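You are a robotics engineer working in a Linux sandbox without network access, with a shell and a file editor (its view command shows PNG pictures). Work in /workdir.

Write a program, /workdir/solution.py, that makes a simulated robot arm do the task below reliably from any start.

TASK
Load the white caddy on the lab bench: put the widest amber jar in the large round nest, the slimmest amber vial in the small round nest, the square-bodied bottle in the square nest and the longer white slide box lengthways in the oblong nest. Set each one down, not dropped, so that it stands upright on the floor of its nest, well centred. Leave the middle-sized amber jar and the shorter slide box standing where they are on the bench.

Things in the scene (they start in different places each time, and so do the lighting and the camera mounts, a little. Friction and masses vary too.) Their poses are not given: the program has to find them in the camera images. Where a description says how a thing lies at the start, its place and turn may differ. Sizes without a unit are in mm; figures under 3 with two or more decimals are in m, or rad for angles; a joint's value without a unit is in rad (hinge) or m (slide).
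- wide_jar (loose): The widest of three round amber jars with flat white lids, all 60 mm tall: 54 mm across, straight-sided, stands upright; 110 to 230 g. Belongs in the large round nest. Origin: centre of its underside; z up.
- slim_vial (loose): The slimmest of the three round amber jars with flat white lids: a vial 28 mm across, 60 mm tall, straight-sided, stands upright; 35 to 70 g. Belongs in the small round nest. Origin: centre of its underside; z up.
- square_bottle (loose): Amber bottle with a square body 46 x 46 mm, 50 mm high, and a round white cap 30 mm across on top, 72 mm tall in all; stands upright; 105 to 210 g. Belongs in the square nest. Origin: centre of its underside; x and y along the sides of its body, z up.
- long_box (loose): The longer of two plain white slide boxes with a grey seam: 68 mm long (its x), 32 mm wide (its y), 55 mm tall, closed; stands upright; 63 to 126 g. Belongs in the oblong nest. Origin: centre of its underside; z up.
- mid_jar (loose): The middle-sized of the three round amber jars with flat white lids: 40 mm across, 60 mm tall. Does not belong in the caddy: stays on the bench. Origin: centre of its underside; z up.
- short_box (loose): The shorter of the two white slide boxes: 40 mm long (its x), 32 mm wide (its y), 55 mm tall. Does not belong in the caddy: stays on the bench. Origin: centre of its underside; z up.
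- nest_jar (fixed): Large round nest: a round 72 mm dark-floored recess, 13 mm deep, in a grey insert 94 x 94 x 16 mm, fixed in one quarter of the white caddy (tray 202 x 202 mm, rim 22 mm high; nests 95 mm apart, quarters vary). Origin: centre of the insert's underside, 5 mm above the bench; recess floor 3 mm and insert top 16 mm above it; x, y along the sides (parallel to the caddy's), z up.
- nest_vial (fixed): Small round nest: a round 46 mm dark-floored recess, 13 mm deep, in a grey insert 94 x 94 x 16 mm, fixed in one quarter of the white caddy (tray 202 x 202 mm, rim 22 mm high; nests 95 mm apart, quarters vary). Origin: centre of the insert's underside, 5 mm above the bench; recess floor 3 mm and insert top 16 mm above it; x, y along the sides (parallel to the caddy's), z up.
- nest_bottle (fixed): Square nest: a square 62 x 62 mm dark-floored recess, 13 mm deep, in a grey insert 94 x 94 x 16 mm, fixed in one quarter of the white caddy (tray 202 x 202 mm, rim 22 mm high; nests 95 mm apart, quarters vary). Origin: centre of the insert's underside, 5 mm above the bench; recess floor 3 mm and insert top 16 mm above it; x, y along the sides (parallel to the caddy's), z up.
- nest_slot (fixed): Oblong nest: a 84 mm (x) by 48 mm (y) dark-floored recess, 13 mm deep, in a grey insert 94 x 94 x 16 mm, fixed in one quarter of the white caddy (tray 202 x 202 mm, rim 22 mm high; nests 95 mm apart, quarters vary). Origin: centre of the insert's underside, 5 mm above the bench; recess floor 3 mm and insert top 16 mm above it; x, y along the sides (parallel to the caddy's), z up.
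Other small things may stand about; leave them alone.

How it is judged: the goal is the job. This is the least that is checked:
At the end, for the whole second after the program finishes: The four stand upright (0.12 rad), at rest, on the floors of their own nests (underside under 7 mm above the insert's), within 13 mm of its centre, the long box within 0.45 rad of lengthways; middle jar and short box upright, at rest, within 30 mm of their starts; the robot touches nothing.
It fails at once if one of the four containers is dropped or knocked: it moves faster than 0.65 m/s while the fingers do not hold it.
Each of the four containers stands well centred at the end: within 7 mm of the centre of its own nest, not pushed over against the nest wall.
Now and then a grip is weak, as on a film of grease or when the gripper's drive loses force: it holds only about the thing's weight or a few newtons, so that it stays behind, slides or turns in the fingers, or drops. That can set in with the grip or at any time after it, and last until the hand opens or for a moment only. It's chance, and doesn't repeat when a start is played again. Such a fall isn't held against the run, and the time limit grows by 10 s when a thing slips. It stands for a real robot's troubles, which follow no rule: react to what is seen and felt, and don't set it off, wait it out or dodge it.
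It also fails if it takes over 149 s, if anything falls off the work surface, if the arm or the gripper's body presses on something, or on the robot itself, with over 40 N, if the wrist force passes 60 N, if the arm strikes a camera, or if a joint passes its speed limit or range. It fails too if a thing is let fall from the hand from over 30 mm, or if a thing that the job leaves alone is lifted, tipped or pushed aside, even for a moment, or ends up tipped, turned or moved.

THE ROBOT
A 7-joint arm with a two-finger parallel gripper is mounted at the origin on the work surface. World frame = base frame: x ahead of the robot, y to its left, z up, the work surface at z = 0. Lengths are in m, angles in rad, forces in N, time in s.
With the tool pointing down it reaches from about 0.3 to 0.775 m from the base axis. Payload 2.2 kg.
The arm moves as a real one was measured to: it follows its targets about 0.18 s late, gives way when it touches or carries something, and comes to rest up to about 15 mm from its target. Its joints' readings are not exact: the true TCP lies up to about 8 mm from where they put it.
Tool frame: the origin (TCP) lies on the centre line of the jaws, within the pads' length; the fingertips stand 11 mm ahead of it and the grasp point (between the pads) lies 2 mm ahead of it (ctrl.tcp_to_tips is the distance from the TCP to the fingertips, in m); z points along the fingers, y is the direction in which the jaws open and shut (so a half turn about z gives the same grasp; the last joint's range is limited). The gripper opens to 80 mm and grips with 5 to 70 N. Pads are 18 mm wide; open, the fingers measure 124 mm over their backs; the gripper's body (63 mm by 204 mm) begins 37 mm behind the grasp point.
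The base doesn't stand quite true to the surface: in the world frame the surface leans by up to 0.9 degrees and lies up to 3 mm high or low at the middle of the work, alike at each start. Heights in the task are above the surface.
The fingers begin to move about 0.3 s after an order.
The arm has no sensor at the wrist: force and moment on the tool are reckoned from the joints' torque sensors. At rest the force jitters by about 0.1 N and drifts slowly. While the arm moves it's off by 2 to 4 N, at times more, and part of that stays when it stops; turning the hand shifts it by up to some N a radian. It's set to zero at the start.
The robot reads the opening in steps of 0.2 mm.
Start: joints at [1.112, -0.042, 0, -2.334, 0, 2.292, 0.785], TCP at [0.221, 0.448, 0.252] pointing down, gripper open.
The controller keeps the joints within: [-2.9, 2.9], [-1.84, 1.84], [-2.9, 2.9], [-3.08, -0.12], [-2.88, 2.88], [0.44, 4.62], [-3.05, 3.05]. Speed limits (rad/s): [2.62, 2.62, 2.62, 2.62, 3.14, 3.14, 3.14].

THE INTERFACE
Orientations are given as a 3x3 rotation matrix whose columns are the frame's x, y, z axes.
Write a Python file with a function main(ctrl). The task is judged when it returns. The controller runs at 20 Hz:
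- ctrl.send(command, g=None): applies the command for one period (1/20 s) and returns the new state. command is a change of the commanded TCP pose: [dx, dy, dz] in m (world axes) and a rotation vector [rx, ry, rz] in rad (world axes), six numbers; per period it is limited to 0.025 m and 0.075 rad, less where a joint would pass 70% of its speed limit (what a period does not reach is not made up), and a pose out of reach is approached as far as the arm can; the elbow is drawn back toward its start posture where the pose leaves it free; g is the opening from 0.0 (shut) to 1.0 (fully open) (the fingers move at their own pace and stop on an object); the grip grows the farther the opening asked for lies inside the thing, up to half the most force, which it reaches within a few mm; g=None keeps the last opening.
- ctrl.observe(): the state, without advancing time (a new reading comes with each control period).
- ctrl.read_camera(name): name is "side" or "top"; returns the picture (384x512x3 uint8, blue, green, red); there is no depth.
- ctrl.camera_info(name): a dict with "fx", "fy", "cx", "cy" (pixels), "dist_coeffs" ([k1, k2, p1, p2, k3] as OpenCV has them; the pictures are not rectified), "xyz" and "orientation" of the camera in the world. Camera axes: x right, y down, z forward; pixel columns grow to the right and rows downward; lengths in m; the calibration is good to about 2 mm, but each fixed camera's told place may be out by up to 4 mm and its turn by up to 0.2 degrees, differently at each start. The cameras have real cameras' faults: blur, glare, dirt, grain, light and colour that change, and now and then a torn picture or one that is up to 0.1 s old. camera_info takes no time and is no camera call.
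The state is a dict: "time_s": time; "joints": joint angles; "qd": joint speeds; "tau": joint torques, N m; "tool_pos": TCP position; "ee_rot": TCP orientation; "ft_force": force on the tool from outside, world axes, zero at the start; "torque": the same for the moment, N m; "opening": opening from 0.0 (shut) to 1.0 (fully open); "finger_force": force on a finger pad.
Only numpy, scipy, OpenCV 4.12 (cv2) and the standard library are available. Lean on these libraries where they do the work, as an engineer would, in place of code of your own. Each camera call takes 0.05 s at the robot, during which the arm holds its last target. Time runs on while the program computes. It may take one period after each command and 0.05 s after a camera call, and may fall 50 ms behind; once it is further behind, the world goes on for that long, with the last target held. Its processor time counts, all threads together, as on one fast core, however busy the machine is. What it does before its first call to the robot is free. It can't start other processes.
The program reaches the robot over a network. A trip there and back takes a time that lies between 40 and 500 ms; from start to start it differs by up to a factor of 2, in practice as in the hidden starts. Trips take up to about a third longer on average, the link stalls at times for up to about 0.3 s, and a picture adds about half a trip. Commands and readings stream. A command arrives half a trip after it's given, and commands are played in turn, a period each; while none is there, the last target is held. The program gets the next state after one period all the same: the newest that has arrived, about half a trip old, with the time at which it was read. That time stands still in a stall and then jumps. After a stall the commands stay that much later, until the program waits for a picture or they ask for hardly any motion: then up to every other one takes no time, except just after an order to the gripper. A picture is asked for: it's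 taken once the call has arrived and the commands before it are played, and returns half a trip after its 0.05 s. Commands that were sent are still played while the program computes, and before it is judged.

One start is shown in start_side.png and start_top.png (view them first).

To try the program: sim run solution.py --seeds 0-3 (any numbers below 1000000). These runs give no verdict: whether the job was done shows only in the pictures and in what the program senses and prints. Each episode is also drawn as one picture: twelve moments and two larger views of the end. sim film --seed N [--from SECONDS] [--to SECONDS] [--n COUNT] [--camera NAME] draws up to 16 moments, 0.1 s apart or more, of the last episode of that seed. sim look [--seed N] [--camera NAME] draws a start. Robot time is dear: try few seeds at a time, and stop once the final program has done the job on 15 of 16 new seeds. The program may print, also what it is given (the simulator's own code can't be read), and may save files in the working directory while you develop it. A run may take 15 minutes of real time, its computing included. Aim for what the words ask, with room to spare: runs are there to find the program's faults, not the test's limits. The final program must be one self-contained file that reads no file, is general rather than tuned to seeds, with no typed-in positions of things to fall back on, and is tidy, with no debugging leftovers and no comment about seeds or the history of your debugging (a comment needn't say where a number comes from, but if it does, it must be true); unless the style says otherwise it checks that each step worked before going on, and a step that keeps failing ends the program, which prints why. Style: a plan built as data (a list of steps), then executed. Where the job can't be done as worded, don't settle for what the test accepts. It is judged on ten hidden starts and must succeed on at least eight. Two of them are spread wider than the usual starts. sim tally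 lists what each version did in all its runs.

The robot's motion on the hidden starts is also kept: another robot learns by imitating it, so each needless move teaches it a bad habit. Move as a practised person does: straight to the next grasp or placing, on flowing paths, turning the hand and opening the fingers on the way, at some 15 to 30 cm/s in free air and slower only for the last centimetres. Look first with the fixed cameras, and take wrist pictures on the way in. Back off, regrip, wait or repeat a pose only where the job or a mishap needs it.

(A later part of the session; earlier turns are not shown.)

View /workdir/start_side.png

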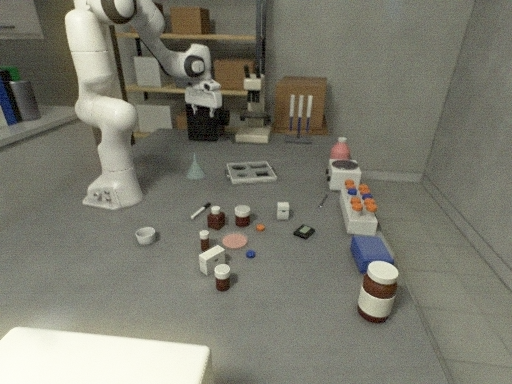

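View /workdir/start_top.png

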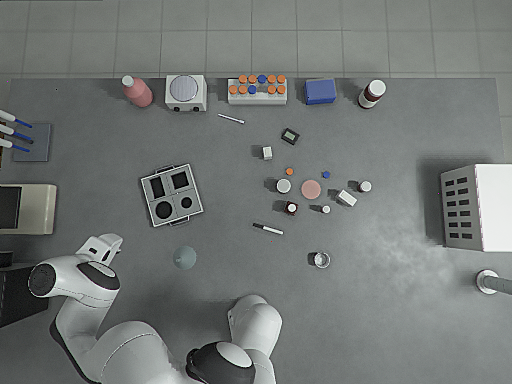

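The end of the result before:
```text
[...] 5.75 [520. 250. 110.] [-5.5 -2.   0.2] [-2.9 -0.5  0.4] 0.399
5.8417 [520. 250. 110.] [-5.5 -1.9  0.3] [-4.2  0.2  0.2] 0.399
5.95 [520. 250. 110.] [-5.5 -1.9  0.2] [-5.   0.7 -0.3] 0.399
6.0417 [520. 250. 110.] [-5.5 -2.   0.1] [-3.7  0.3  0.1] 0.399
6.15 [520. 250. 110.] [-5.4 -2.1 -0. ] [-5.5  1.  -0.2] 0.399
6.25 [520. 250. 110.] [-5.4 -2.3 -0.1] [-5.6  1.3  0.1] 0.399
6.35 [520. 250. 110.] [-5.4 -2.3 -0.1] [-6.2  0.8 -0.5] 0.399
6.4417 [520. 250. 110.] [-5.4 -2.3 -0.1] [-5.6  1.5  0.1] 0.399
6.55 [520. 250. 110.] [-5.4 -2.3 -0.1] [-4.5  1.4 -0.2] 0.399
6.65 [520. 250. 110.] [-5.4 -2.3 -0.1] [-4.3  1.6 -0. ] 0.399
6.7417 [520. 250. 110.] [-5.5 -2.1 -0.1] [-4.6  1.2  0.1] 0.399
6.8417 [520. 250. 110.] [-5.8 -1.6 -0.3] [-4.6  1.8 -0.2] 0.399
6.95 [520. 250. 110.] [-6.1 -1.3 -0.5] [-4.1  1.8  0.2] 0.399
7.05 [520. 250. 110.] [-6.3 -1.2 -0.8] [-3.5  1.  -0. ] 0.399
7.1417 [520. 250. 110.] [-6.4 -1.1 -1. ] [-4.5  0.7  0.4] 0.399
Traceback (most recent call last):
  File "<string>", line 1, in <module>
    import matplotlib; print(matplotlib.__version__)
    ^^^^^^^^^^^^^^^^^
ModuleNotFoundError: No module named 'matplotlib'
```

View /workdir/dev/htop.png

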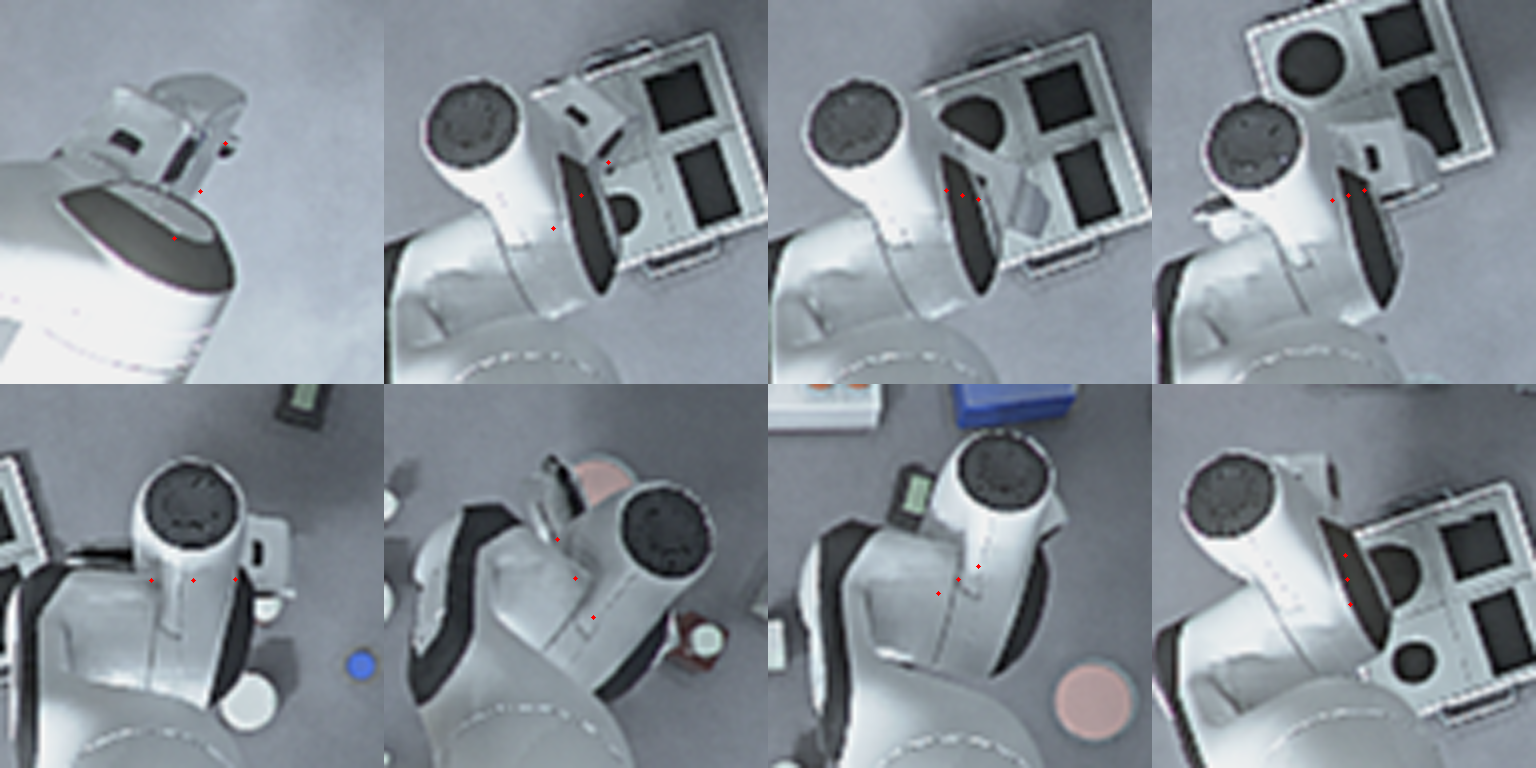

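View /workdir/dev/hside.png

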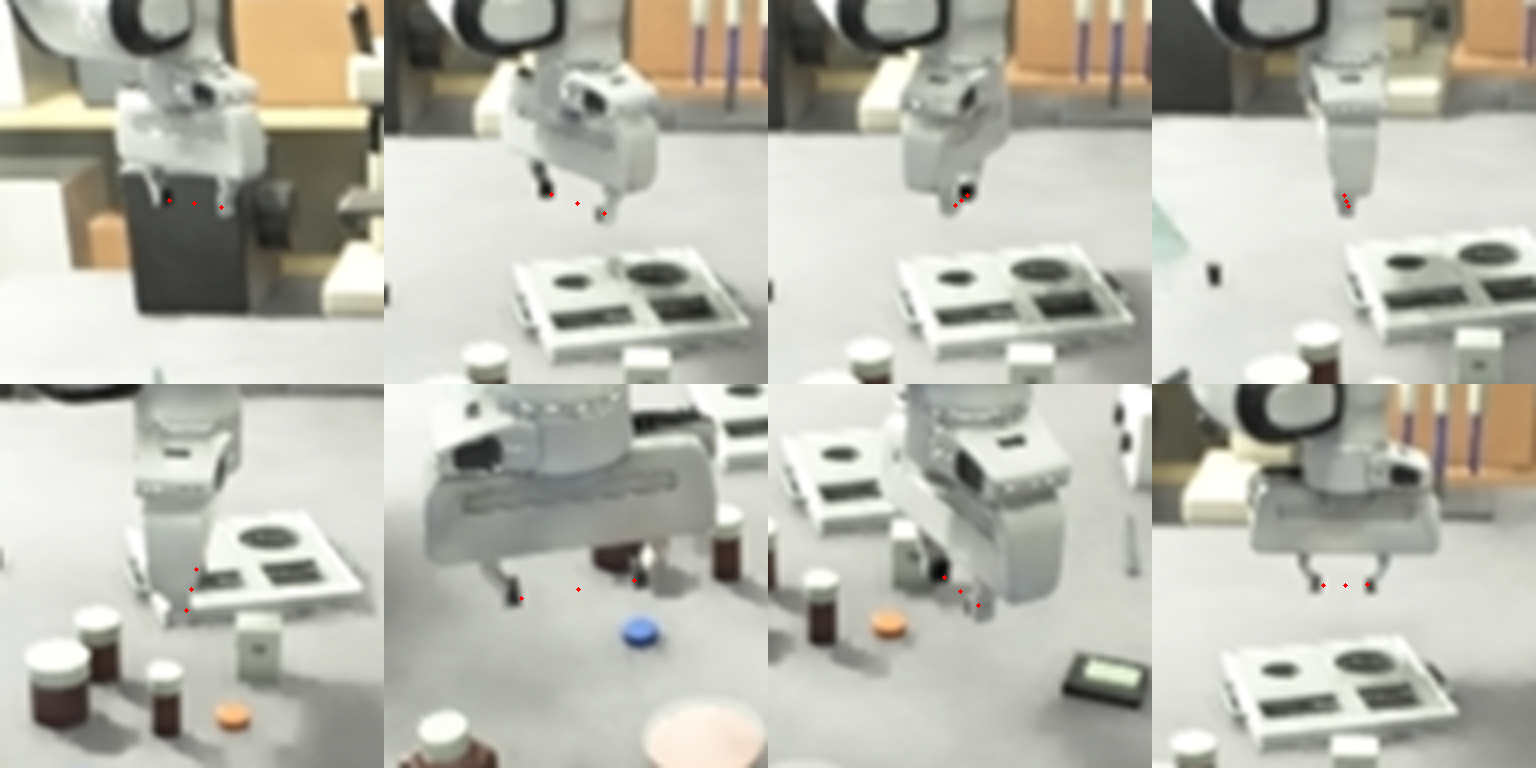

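```bash
cd /workdir; cat > dev/s3.py <<'E'
import pickle,glob,cv2,numpy as np,os
fs=sorted(glob.glob('data/c*.pkl'),key=os.path.getmtime)
D=[pickle.load(open(f,'rb')) for f in fs]
for k,d in enumerate(D):
  o=[]
  for n in('top','side'):
    a=np.array(d[n],float).mean(-1); m=np.median(a,0)
    o+=[n,np.round([np.abs(x-m).mean(1).max() for x in a],1),np.round(np.median(np.abs(a[0]-a[1])),1)]
  print(k,*o)
Z=lambda im,y,x,h,w:cv2.resize(im[y:y+h,x:x+w],None,fx=7,fy=7,interpolation=cv2.INTER_CUBIC)
m=lambda k,n:np.mean(D[k][n],0).astype('u1')
cv2.imwrite('dev/z.png',np.vstack([Z(m(10,'top'),135,130,110,260),Z(m(10,'side'),160,150,120,260)]))
E
python3 dev/s3.py
```

View /workdir/dev/z.png

```text
0 top [1.  1.1 1.1] 1.3 side [1.1 0.5 1.2] 0.7
1 top [1.1 1.  1.1] 1.3 side [0.2 0.2 0.2] 0.3
2 top [9.1 1.5 1.8] 5.0 side [5.5 5.8 5.7] 6.0
3 top [1.7 1.6 1.8] 2.0 side [1.2 1.2 1.2] 1.3
4 top [5.7 7.1 7.1] 6.7 side [0.3 0.7 1. ] 0.3
5 top [1.  1.  1.2] 1.3 side [2.3 2.8 2.5] 1.7
6 top [1.4 2.2 1.1] 2.0 side [5.9 7.2 7.5] 3.3
7 top [10.2  6.7  7.5] 8.0 side [ 2.3  2.4 25.6] 1.3
8 top [ 7.5  8.9 13.2] 5.3 side [0.7 0.6 0.7] 0.7
9 top [9.1 9.1 9.4] 10.7 side [0.5 3.9 0.5] 2.3
10 top [28.5 39.3 44.1] 17.3 side [75.9 41.7 35.5] 36.7
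11 top [1.7 2.  1.8] 2.3 side [20.5 17.1 23.2] 13.0
12 top [1.9 1.7 1.7] 2.3 side [28.2 25.4 19. ] 20.3
13 top [5.  5.2 4.7] 6.7 side [0.2 0.7 0.2] 0.3
14 top [ 3.5 22.4  5.3] 13.3 side [1.8 4.1 1.8] 2.7
15 top [1.9 1.9 1.9] 2.0 side [5.6 0.6 0.8] 3.3
```

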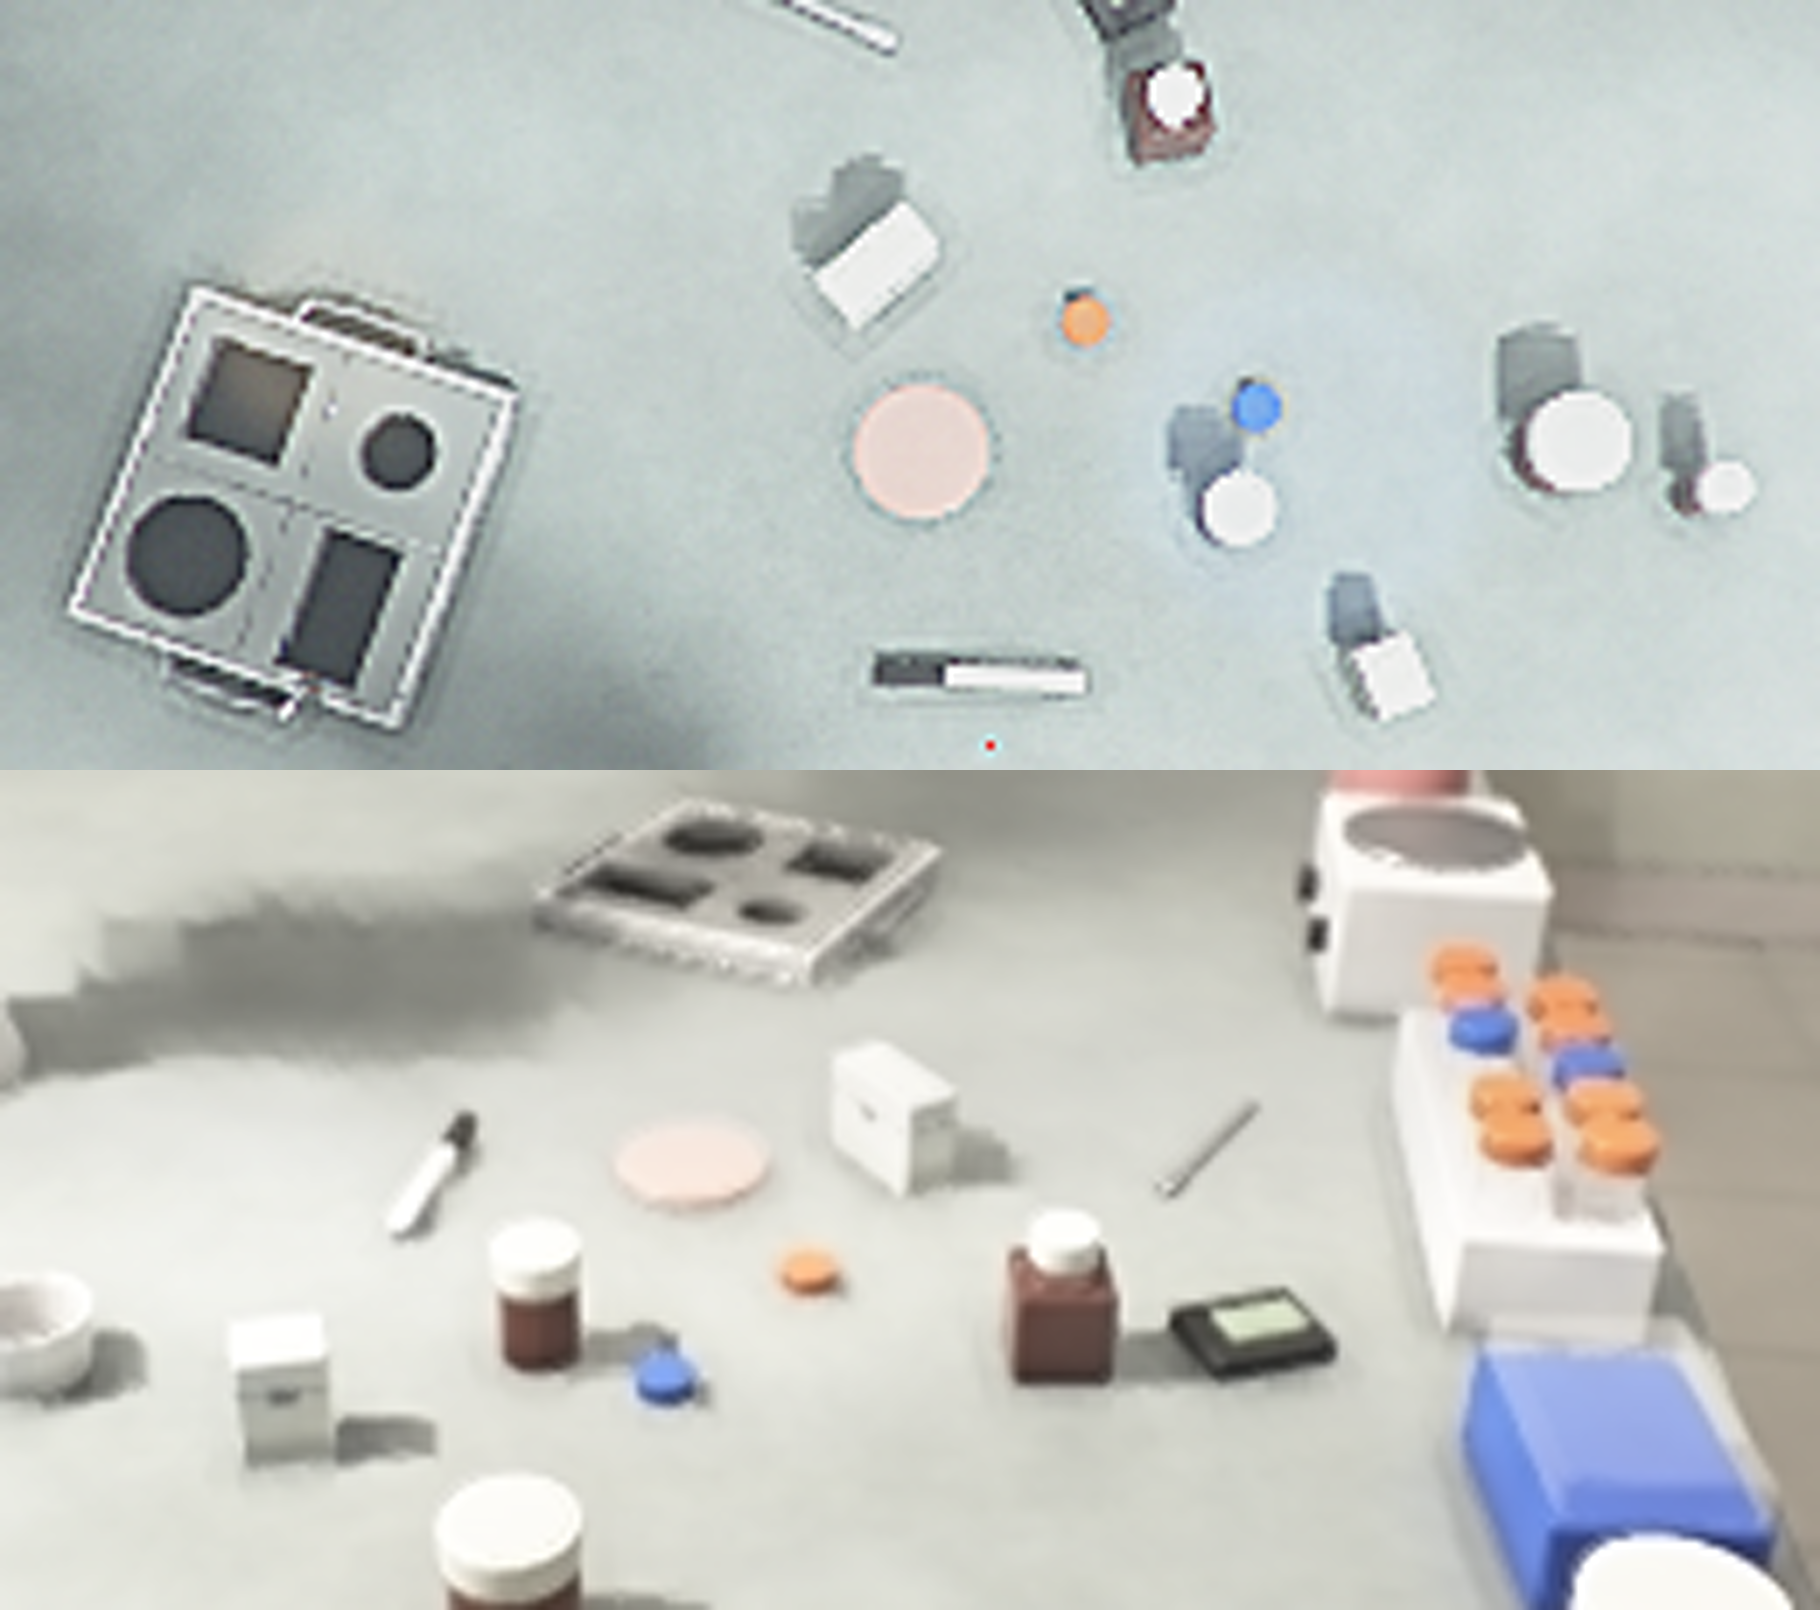

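```bash
cd /workdir; cat > dev/p1_vision.py <<'E'
"""Load the caddy: find the things with the two fixed cameras, then pick and place each one."""
import itertools
from dataclasses import dataclass

import cv2
import numpy as np
from scipy import ndimage
from scipy.spatial.transform import Rotation

cv2.setNumThreads(1)

X, Y, Z = np.eye(3)
BENCH_PLANE = (0.0, 0.0, 0.0)     # height at the origin, slope along x, slope along y
SEARCH_X, SEARCH_Y = (0.24, 0.80), (-0.58, 0.56)
NEST_FLOOR, NEST_TOP, NEST_PITCH = 0.008, 0.021, 0.095
CADDY_HALF, CADDY_RIM = 0.101, 0.022


class Failure(Exception):
    """The job cannot go on; the message says why."""


def bench_z(x, y):
    return BENCH_PLANE[0] + BENCH_PLANE[1] * x + BENCH_PLANE[2] * y


def wrap(angle, period=2 * np.pi):
    return (angle + period / 2) % period - period / 2


def rot_z(angle):
    c, s = np.cos(angle), np.sin(angle)
    return np.array([[c, -s, 0], [s, c, 0], [0, 0, 1]])


def grid(*axes):
    return np.stack(np.meshgrid(*axes, indexing="ij"), -1).reshape(-1, len(axes))


# ---------------------------------------------------------------- outline models
# An outline is an array with one row per short piece of edge: its middle, the piece as a vector,
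# the normals of the two faces that meet there, the outward direction, the sign of the brightness
# step expected outward (0: either), and its weight when it shows as a crease within the outline.
MID, PIECE, FACE_A, FACE_B, OUT, SIGN, CREASE = (*(slice(i, i + 3) for i in range(0, 15, 3)), 15, 16)
DARK, EITHER, BRIGHT = 1, 0, -1


def edge(p, q, face_a, face_b, sign, crease, out=None):
    count = max(1, round(np.linalg.norm(q - p) / 0.007))
    out = face_a + face_b if out is None else out
    return [np.r_[p + (q - p) * (i + 0.5) / count, (q - p) / count, face_a, face_b, out, sign, crease]
            for i in range(count)]


def sides(shape):
    """Start, end and outward normal of each side of a circle (diameter,) or a rectangle (x, y)."""
    if len(shape) == 1:
        a = np.linspace(0, 2 * np.pi, 24, endpoint=False)
        corners = 0.503 * shape[0] * np.c_[np.cos(a), np.sin(a), 0 * a]
    else:
        corners = np.array([[1, 1, 0], [-1, 1, 0], [-1, -1, 0], [1, -1, 0]]) * [*shape, 0] / 2
    return [(p, q, np.cross(q - p, Z) / np.linalg.norm(q - p)) for p, q in zip(corners, np.roll(corners, -1, 0))]


def prism(shape, z0, z1, top, wall, foot):
    """Edges of an upright prism; top, wall and foot are their signs, None leaves them out."""
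    rows, faces = [], sides(shape)
    for (p, q, n), (_, _, after) in zip(faces, faces[1:] + faces[:1]):
        if top is not None:
            rows += edge(p + z1 * Z, q + z1 * Z, Z, n, top, 0.4 if top == BRIGHT else 0)
        rows += edge(p + z0 * Z, q + z0 * Z, -Z, n, foot, 0)
        rows += edge(q + z0 * Z, q + z1 * Z, n, after, wall, 0.3 * (len(shape) == 2 and wall == EITHER))
    return rows


def patch(shape, z, sign):
    """Edges of a flat mark that faces up."""
    return [row for p, q, n in sides(shape) for row in edge(p + z * Z, q + z * Z, Z, -Z, sign, 0, n)]


def turned(outline, rot, shift=(0, 0, 0)):
    moved = outline.copy()
    moved[:, :15] = (outline[:, :15].reshape(-1, 5, 3) @ rot.T).reshape(-1, 15)
    moved[:, MID] += shift
    return moved


@dataclass(eq=False)
class Kind:
    name: str
    shape: tuple          # footprint: (diameter,) or (length, width)
    height: float
    top: tuple            # shape of the white top
    amber: float          # height of the amber body, 0 if there is none
    period: float         # turn after which it looks the same, 0 if round

    def __post_init__(self):
        if not self.amber:
            rows = prism(self.shape, 0, self.height, BRIGHT, EITHER, EITHER)
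        else:
            body = self.shape if self.period else (self.shape[0] - 0.002,)
            rows = (prism(body, 0, self.amber, DARK if self.period else None, DARK, DARK)
                    + prism(self.top, self.amber, self.height, BRIGHT, BRIGHT, BRIGHT))
        self.outline = np.array(rows)
        self.width = self.shape[-1]
        self.radius = np.linalg.norm(self.shape) / 2


KINDS = {kind.name: kind for kind in (
    Kind("wide_jar", (0.054,), 0.060, (0.054,), 0.045, 0),
    Kind("mid_jar", (0.040,), 0.060, (0.040,), 0.045, 0),
    Kind("slim_vial", (0.028,), 0.060, (0.028,), 0.045, 0),
    Kind("square_bottle", (0.046, 0.046), 0.072, (0.030,), 0.050, np.pi / 2),
    Kind("long_box", (0.068, 0.032), 0.055, (0.068, 0.032), 0, np.pi),
    Kind("short_box", (0.040, 0.032), 0.055, (0.040, 0.032), 0, np.pi))}
NEST_SHAPES = {"wide_jar": (0.072,), "slim_vial": (0.046,), "square_bottle": (0.062, 0.062),
               "long_box": (0.084, 0.048)}
NEST_OUTLINES = {name: np.array(patch(shape, NEST_TOP, DARK)) for name, shape in NEST_SHAPES.items()}


# ---------------------------------------------------------------- pictures
class View:
    """A picture with its camera. Poses are rows (x, y, height above the bench, yaw)."""

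    def __init__(self, info, frames, shift=(0, 0)):
        self.info, self.shift = info, np.array(shift, float)
        self.eye, self.rot = np.asarray(info["xyz"]), np.asarray(info["orientation"])
        self.image = np.mean(frames, 0, dtype=np.float32)
        self.grey = cv2.GaussianBlur(self.image.mean(2), (0, 0), 0.6)
        self.slope = np.dstack([cv2.Scharr(self.grey, -1, *d, scale=1 / 32) for d in ((1, 0), (0, 1))])
        self.floor = 2.0 + 2.5 * float(np.median(np.abs(self.slope[140:280:2, 130:390:2])))

    def project(self, points):
        c = self.info
        q = (points - self.eye) @ self.rot
        x, y = q[..., 0] / q[..., 2], q[..., 1] / q[..., 2]
        k1, k2, p1, p2, k3 = c["dist_coeffs"]
        r = x * x + y * y
        f = 1 + r * (k1 + r * (k2 + r * k3))
        return np.stack([c["fx"] * (x * f + 2 * p1 * x * y + p2 * (r + 2 * x * x)) + c["cx"],
                         c["fy"] * (y * f + 2 * p2 * x * y + p1 * (r + 2 * y * y)) + c["cy"]], -1) + self.shift

    @staticmethod
    def sample(image, pixels, mode=cv2.INTER_LINEAR):
        return cv2.remap(image, pixels.astype(np.float32), None, mode, borderMode=cv2.BORDER_REPLICATE)

    def edges(self, outline, pose):
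        """The pieces of an outline that face the camera: points, image normals, signs, weights."""
        o = turned(outline, rot_z(pose[3]), origin(pose))
        ray = self.eye - o[:, MID]
        a, b = ((o[:, face] * ray).sum(1) > 0 for face in (FACE_A, FACE_B))
        weight = np.where(a != b, 1, o[:, CREASE] * a)
        o, rim, weight = o[weight > 0], (a != b)[weight > 0], weight[weight > 0]
        pixel, along, out = self.project(o[:, MID] + np.stack([0 * o[:, OUT], o[:, PIECE], 1e-3 * o[:, OUT]]))
        along -= pixel
        length = np.linalg.norm(along, axis=1) + 1e-9
        normal = along[:, ::-1] * [1, -1] / length[:, None]
        normal *= np.sign(((out - pixel) * normal).sum(1))[:, None]
        return o[:, MID], normal, o[:, SIGN] * rim, weight * length

    def evidence(self, pixels, normal, sign):
        """From -1 to 1: how clearly the picture has the expected edge at each pixel."""
        g = self.sample(self.slope, pixels)
        across = g[..., 0] * normal[:, 0] + g[..., 1] * normal[:, 1]
        along = g[..., 0] * normal[:, 1] - g[..., 1] * normal[:, 0]
        step = np.where(sign == 0, 0.8 * np.abs(across), sign * across)
        return (step - 0.6 * np.abs(along)) / (np.hypot(across, along) + self.floor)

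    def scores(self, outline, pose, moves=np.zeros((1, 3))):
        """Mean edge evidence for the outline at the pose, for each small move of it."""
        points, normal, sign, weight = self.edges(outline, pose)
        centre = points.mean(0)
        pixels = self.project(points) + (self.project(centre + moves) - self.project(centre))[:, None]
        return self.evidence(pixels, normal, sign) @ weight / weight.sum()

    def match(self, outline, pose, reach):
        """For each piece of the outline, the nearest clear edge within reach (pixels) across it."""
        points, normal, sign, weight = self.edges(outline, pose)
        steps = np.arange(-reach, reach + 0.01, 0.25)
        pixels = self.project(points)
        across = (self.sample(self.slope, pixels + steps[:, None, None] * normal, cv2.INTER_CUBIC) * normal).sum(2)
        response = np.where(sign == 0, np.abs(across), sign * across)
        best = response.argmax(0)
        i, j = np.clip(best, 1, len(steps) - 2), np.arange(len(points))
        lo, mid, hi = response[i - 1, j], response[i, j], response[i + 1, j]
        offset = steps[i] + 0.125 * (hi - lo) / np.maximum(2 * mid - lo - hi, 1e-6)
        mid = np.maximum(mid, 0) * (i == best)
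        return points, normal, np.clip(offset, -reach, reach), weight * (mid / (mid + 2 * self.floor)) ** 2

    def tint(self, points):
        """Brightness and colour (log red/green, log blue/green) of points, relative to the bench around."""
        pixels = self.project(points)
        a = np.linspace(0, 2 * np.pi, 32, endpoint=False)
        ring = pixels.mean(0) + 16 * np.c_[np.cos(a), np.sin(a)]
        inner, outer = (np.median(self.sample(self.image, p[None])[0], 0) + 8 for p in (pixels, ring))
        b, g, r = np.log(inner / outer)
        return (b + g + r) / 3, r - g, b - g


def origin(pose):
    return np.array([pose[0], pose[1], pose[2] + bench_z(pose[0], pose[1])])


def solve_edges(rows, offsets, weights, damping):
    """Least squares that gives little weight to the edges that disagree."""
    step = np.zeros(rows.shape[1])
    for _ in range(3):
        w = weights / (1 + ((offsets - rows @ step) / 0.6) ** 2)
        step = np.linalg.solve(rows.T @ (w[:, None] * rows) + np.diag(damping), rows.T @ (w * offsets))
    return step


def refine(views, outline, pose, free=(0, 1, 3), reaches=(1.75, 1.25, 1.0)):
    """Fit the free parts of a pose to the edges in the pictures; views are (view, trust) pairs."""
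    pose, free, unit = np.array(pose, float), list(free), np.array([1e-3, 1e-3, 1e-3, 0.02])
    for reach in reaches:
        parts = []
        for view, trust in views:
            points, normal, offset, weight = view.match(outline, pose, reach)
            moves = np.stack([0 * points + X, 0 * points + Y, 0 * points + Z, np.cross(Z, points - origin(pose))])
            flow = view.project(points + moves * unit[:, None, None]) - view.project(points)
            parts.append(((flow * normal).sum(2).T[:, free], offset, trust * weight))
        pose[free] += unit[free] * solve_edges(*map(np.concatenate, zip(*parts)), np.full(len(free), 0.01))
    return pose


def search(views, outline, pose, span, yaws, step=0.002):
    """Best pose and its score on a grid around a pose."""
    axis = np.arange(-span, span + 1e-6, step)
    moves, best = grid(axis, axis, [0]), (-np.inf, None)
    for yaw in yaws:
        trial = np.r_[pose[:3], yaw]
        score = sum(trust * view.scores(outline, trial, moves) for view, trust in views) / sum(t for _, t in views)
        if score.max() > best[0]:
            best = score.max(), trial + np.r_[moves[score.argmax()], 0]
    return best


def peaks(view, shape, z, sign, count, cell=0.003):
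    """The places where the top picture best shows a flat shape at height z: rows (x, y, yaw)."""
    xs, ys = np.arange(*SEARCH_X, cell), np.arange(*SEARCH_Y, cell)
    cells = grid(xs, ys)
    pixels = view.project(np.c_[cells, z + bench_z(*cells.T)]).reshape(len(xs), len(ys), 2)
    plan = view.sample(view.grey, pixels)
    gx, gy = (cv2.Scharr(plan, -1, *d, scale=1 / 32) for d in ((0, 1), (1, 0)))
    norm = np.hypot(gx, gy) + view.floor
    gx, gy = gx / norm, gy / norm
    yaws = np.arange(0, np.pi, np.pi / 14) if len(shape) == 2 else [0.0]
    outline, half = np.array(patch(shape, 0, sign)), int(np.linalg.norm(shape) / 2 / cell) + 2
    maps = []
    for yaw in yaws:
        o = turned(outline, rot_z(yaw))
        kernels = np.zeros((2 * half + 1, 2 * half + 1, 2), np.float32)
        np.add.at(kernels, tuple(np.round(o[:, :2] / cell).astype(int).T + half), sign * o[:, OUT][:, :2] / len(o))
        maps.append(cv2.filter2D(gx, -1, kernels[..., 0]) + cv2.filter2D(gy, -1, kernels[..., 1]))
    score, turn = np.max(maps, 0), np.argmax(maps, 0)
    i, j = np.nonzero(score == ndimage.maximum_filter(score, 11))
    return [(xs[i[k]], ys[j[k]], yaws[turn[i[k], j[k]]]) for k in np.argsort(-score[i, j])[:count]]


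def find_caddy(top):
    """The caddy's pose and the poses of its nests by the name of the thing each is for."""
    best = (-np.inf,)
    for x, y, _ in peaks(top, NEST_SHAPES["wide_jar"], NEST_TOP, DARK, 4):
        first, jar = search([(top, 1)], NEST_OUTLINES["wide_jar"], np.array([x, y, 0]), 0.004, [0])
        if first < 0.6 * best[0] / 4:
            continue
        for yaw in np.arange(0, 2 * np.pi, np.pi / 45):
            quarters = [jar[:3] + rot_z(yaw) @ [i * NEST_PITCH, j * NEST_PITCH, 0] for i, j in ((1, 0), (1, 1), (0, 1))]
            moves = np.array(quarters) - quarters[1]
            vial, bottle, slot, slot_across = (
                top.scores(NEST_OUTLINES[name], np.r_[quarters[1], yaw + turn], moves)
                for name, turn in (("slim_vial", 0), ("square_bottle", 0), ("long_box", 0), ("long_box", np.pi / 2)))
            for a, b, c in itertools.permutations(range(3)):
                score = first + vial[a] + bottle[b] + max(slot[c], slot_across[c])
                if score > best[0]:
                    best = score, yaw, {
                        "wide_jar": np.r_[jar[:3], yaw], "slim_vial": np.r_[quarters[a], yaw],
                        "square_bottle": np.r_[quarters[b], yaw],
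                        "long_box": np.r_[quarters[c], yaw + np.pi / 2 * (slot_across[c] > slot[c])]}
    _, yaw, nests = best
    centre = np.mean([nest[:3] for nest in nests.values()], 0)
    local = {name: np.r_[(nest[:3] - centre) @ rot_z(yaw), nest[3] - yaw] for name, nest in nests.items()}
    outline = np.vstack([turned(NEST_OUTLINES[name], rot_z(p[3]), p[:3]) for name, p in local.items()])
    pose = refine([(top, 1)], outline, np.r_[centre, yaw])
    nests = {name: np.r_[pose[:3] + rot_z(pose[3]) @ p[:3], pose[3] + p[3]] for name, p in local.items()}
    return pose, nests, outline, top.scores(outline, pose)[0]


def colour_penalty(top, side, kind, pose):
    """How badly the colours at a pose disagree with a white top and, where due, an amber body."""
    spots = grid([-0.25, 0, 0.25], [-0.25, 0, 0.25], [0]) * [kind.top[0], kind.top[-1], 0] @ rot_z(pose[3]).T
    light, red, blue = top.tint(origin(pose) + spots + kind.height * Z)
    penalty = 3 * max(0, np.hypot(red, blue) - 0.1) + 2 * max(0, -light)
    spots = grid([-0.25, 0, 0.25], [-0.5], [0]) * kind.width
    light, red, _ = side.tint(origin(pose) + np.vstack([spots + z * Z for z in (0.015, 0.025, 0.035)]))
    amber = np.clip(min(red / 0.15, -light / 0.4), 0, 1)
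    return penalty + 0.12 * (1 - amber if kind.amber else amber)


def fit_upright(top, side, kind, guess, span=0.006):
    """Score and pose of an upright thing near a guess."""
    views = [(top, 1.0), (side, 0.6)]
    yaws = [0.0] if not kind.period else np.arange(0, kind.period, np.pi / 18)
    _, pose = search(views, kind.outline, guess, span, yaws)
    pose = refine(views, kind.outline, pose, (0, 1, 3) if kind.period else (0, 1))
    score, _ = search(views, kind.outline, pose, 0, [pose[3]])
    return score - colour_penalty(top, side, kind, pose), pose


def align_side(top, side, models):
    """Shift the side picture so that it agrees with the top one about (outline, pose) pairs."""
    shifts = grid(*[np.arange(-4, 4.1, 0.5)] * 2)
    total = 0
    for outline, pose in models:
        points, normal, sign, weight = side.edges(outline, pose)
        total = total + np.maximum(side.evidence(side.project(points) + shifts[:, None], normal, sign)
                                   @ weight / weight.sum(), 0) ** 2
    side.shift += shifts[total.argmax()]
    parts = [side.match(outline, pose, 1.25)[1:] for outline, pose in models]
    side.shift += solve_edges(*map(np.concatenate, zip(*parts)), [0.1, 0.1])


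def find_things(top, side, caddy):
    """Poses and scores of the six containers standing on the bench."""
    guesses = {}
    for name, kind in KINDS.items():
        found = [np.array([x, y, 0, yaw]) for x, y, yaw in peaks(top, kind.top, kind.height, BRIGHT, 20)]
        found = [p for p in found if np.abs((p[:3] - caddy[:3]) @ rot_z(caddy[3])).max() > CADDY_HALF + 0.012]
        guesses[name] = sorted(found[:10], key=lambda p: colour_penalty(top, side, kind, p) > 0.3)[:7]
    align_side(top, side, [(KINDS[name].outline, refine([(top, 1)], KINDS[name].outline, p, (0, 1)))
                           for name in ("wide_jar", "mid_jar", "slim_vial") for p in guesses[name][:3]])
    options = {name: sorted((fit_upright(top, side, KINDS[name], p, 0.006 if KINDS[name].amber else 0.012)
                             for p in found), key=lambda fit: -fit[0])[:4] for name, found in guesses.items()}

    def apart(choice):
        return all(np.hypot(*(a[1] - b[1])[:2]) > 0.035 for a, b in itertools.combinations(choice, 2))

    choices = sorted(itertools.product(*options.values()), key=lambda choice: -sum(fit[0] for fit in choice))
    return dict(zip(KINDS, next(filter(apart, choices), choices[0]))), options
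E
cat > dev/tv.py <<'E'
import pickle,glob,os,time,sys
from p1_vision import *
fs=sorted(glob.glob('data/c*.pkl'),key=os.path.getmtime)
def draw(v,items,box,s=3):
    x0,y0,x1,y1=box
    im=cv2.resize(v.image[y0:y1,x0:x1].astype('u1'),None,fx=s,fy=s,interpolation=cv2.INTER_CUBIC)
    for o,p,c in items:
        for q in (v.project(v.edges(o,p)[0])-[x0,y0]+.5)*s-.5: cv2.circle(im,tuple(np.round(q).astype(int)),0,c,-1 if 0 else 2)
    return im
C=[(0,0,255),(0,255,0),(255,0,0),(0,255,255),(255,0,255),(255,255,0)]
if __name__=='__main__':
  T=[]
  for k,f in enumerate(fs):
    d=pickle.load(open(f,'rb')); t=time.process_time()
    top,side=(View(d['info'][n],d[n][:2]) for n in('top','side'))
    cad,nests,co,cs=find_caddy(top); t1=time.process_time()
    th,op=find_things(top,side,cad)
    print(k,'%.2f %.2f'%(t1-t,time.process_time()-t1),cad.round(3),round(cs,2),side.shift.round(1),' '.join('%s %.2f/%.2f'%(n[:4],th[n][0],max(o[0] for o in op[n] if np.hypot(*(o[1]-th[n][1])[:2])>.03)) for n in th))
    it=[(KINDS[n].outline,th[n][1],c) for n,c in zip(th,C)]+[(co,cad,(0,128,255))]
    T.append(np.hstack([draw(top,it,(130,120,400,260)),draw(side,it,(150,155,350,295))]))
  for i in range(0,len(T),4): cv2.imwrite(f'dev/o{i//4}.png',np.vstack(T[i:i+4]))
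E
OPENBLAS_NUM_THREADS=1 python3 dev/tv.py
```

```text
0 0.28 0.79 [0.566 0.2   0.    3.458] 0.85 [0.9 1.1] wide 0.45/0.00 mid_ 0.37/0.12 slim 0.50/0.17 squa 0.46/0.24 long 0.52/0.32 shor 0.62/0.35
1 0.28 0.86 [0.47  0.223 0.    4.373] 0.84 [-1.5 -1.3] wide 0.52/0.15 mid_ 0.55/0.18 slim 0.56/0.19 squa 0.58/0.12 long 0.59/0.32 shor 0.59/0.41
2 0.35 0.79 [0.564 0.102 0.    1.274] 0.86 [ 0.  -1.2] wide 0.36/-0.04 mid_ 0.36/0.04 slim 0.56/0.23 squa 0.54/0.22 long 0.54/0.28 shor 0.56/0.36
3 0.28 0.73 [0.509 0.224 0.    4.772] 0.89 [ 0.5 -1.2] wide 0.61/0.12 mid_ 0.53/0.20 slim 0.47/0.20 squa 0.58/0.13 long 0.50/0.23 shor 0.40/0.32
4 0.22 0.60 [0.508 0.26  0.    1.286] 0.88 [-1.1 -1.5] wide 0.61/0.11 mid_ 0.49/0.23 slim 0.56/0.17 squa 0.49/0.18 long 0.55/0.30 shor 0.53/0.37
5 0.23 0.65 [0.485 0.277 0.    6.134] 0.89 [-0.3 -1.4] wide 0.53/0.10 mid_ 0.56/0.13 slim 0.55/0.20 squa 0.45/0.19 long 0.48/0.22 shor 0.47/0.34
6 0.16 0.86 [0.572 0.264 0.    2.955] 0.89 [-0.8 -1.8] wide 0.58/0.02 mid_ 0.59/0.23 slim 0.56/0.23 squa 0.61/0.20 long 0.55/0.27 shor 0.47/0.37
7 0.16 0.66 [0.485 0.253 0.    1.486] 0.85 [ 0.6 -2.8] wide 0.44/0.11 mid_ 0.60/0.17 slim 0.55/0.20 squa 0.55/0.19 long 0.43/0.31 shor 0.50/0.36
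8 0.23 0.72 [0.472 0.21  0.    4.916] 0.88 [-0.7 -1.2] wide 0.60/0.03 mid_ 0.32/0.19 slim 0.46/0.08 squa 0.67/0.26 long 0.57/0.39 shor 0.56/0.43
9 0.28 0.78 [0.582 0.254 0.    0.195] 0.86 [-2.6 -1.1] wide 0.47/0.07 mid_ 0.56/0.27 slim 0.51/0.25 squa 0.46/0.19 long 0.51/0.27 shor 0.51/0.36
10 0.24 0.70 [0.437 0.318 0.    4.381] 0.85 [ 1.1 -2.5] wide 0.56/-0.06 mid_ 0.48/0.24 slim 0.46/0.21 squa 0.63/0.15 long 0.48/0.26 shor 0.52/0.36
11 0.24 0.73 [0.458 0.186 0.    4.467] 0.85 [-0.  -2.4] wide 0.57/0.07 mid_ 0.47/0.22 slim 0.44/0.13 squa 0.50/0.22 long 0.53/0.22 shor 0.40/0.37
12 0.23 0.72 [0.557 0.151 0.    6.063] 0.88 [-2.  -1.3] wide 0.65/-0.07 mid_ 0.40/0.19 slim 0.56/0.26 squa 0.53/0.29 long 0.64/0.32 shor 0.53/0.42
13 0.27 0.77 [0.51  0.245 0.    1.405] 0.87 [-1.7 -2. ] wide 0.61/-0.06 mid_ 0.40/0.26 slim 0.40/0.13 squa 0.54/0.21 long 0.54/0.27 shor 0.56/0.37
14 0.26 0.76 [0.49  0.148 0.    4.97 ] 0.89 [-0.3  0.2] wide 0.45/-0.09 mid_ 0.42/0.12 slim 0.53/0.19 squa 0.66/0.13 long 0.49/0.22 shor 0.57/0.33
15 0.23 0.78 [0.572 0.235 0.    2.829] 0.88 [-0.6 -1. ] wide 0.53/0.09 mid_ 0.59/0.20 slim 0.60/0.29 squa 0.62/0.23 long 0.55/0.29 shor 0.49/0.38
```

View /workdir/dev/o0.png

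View /workdir/dev/o2.png

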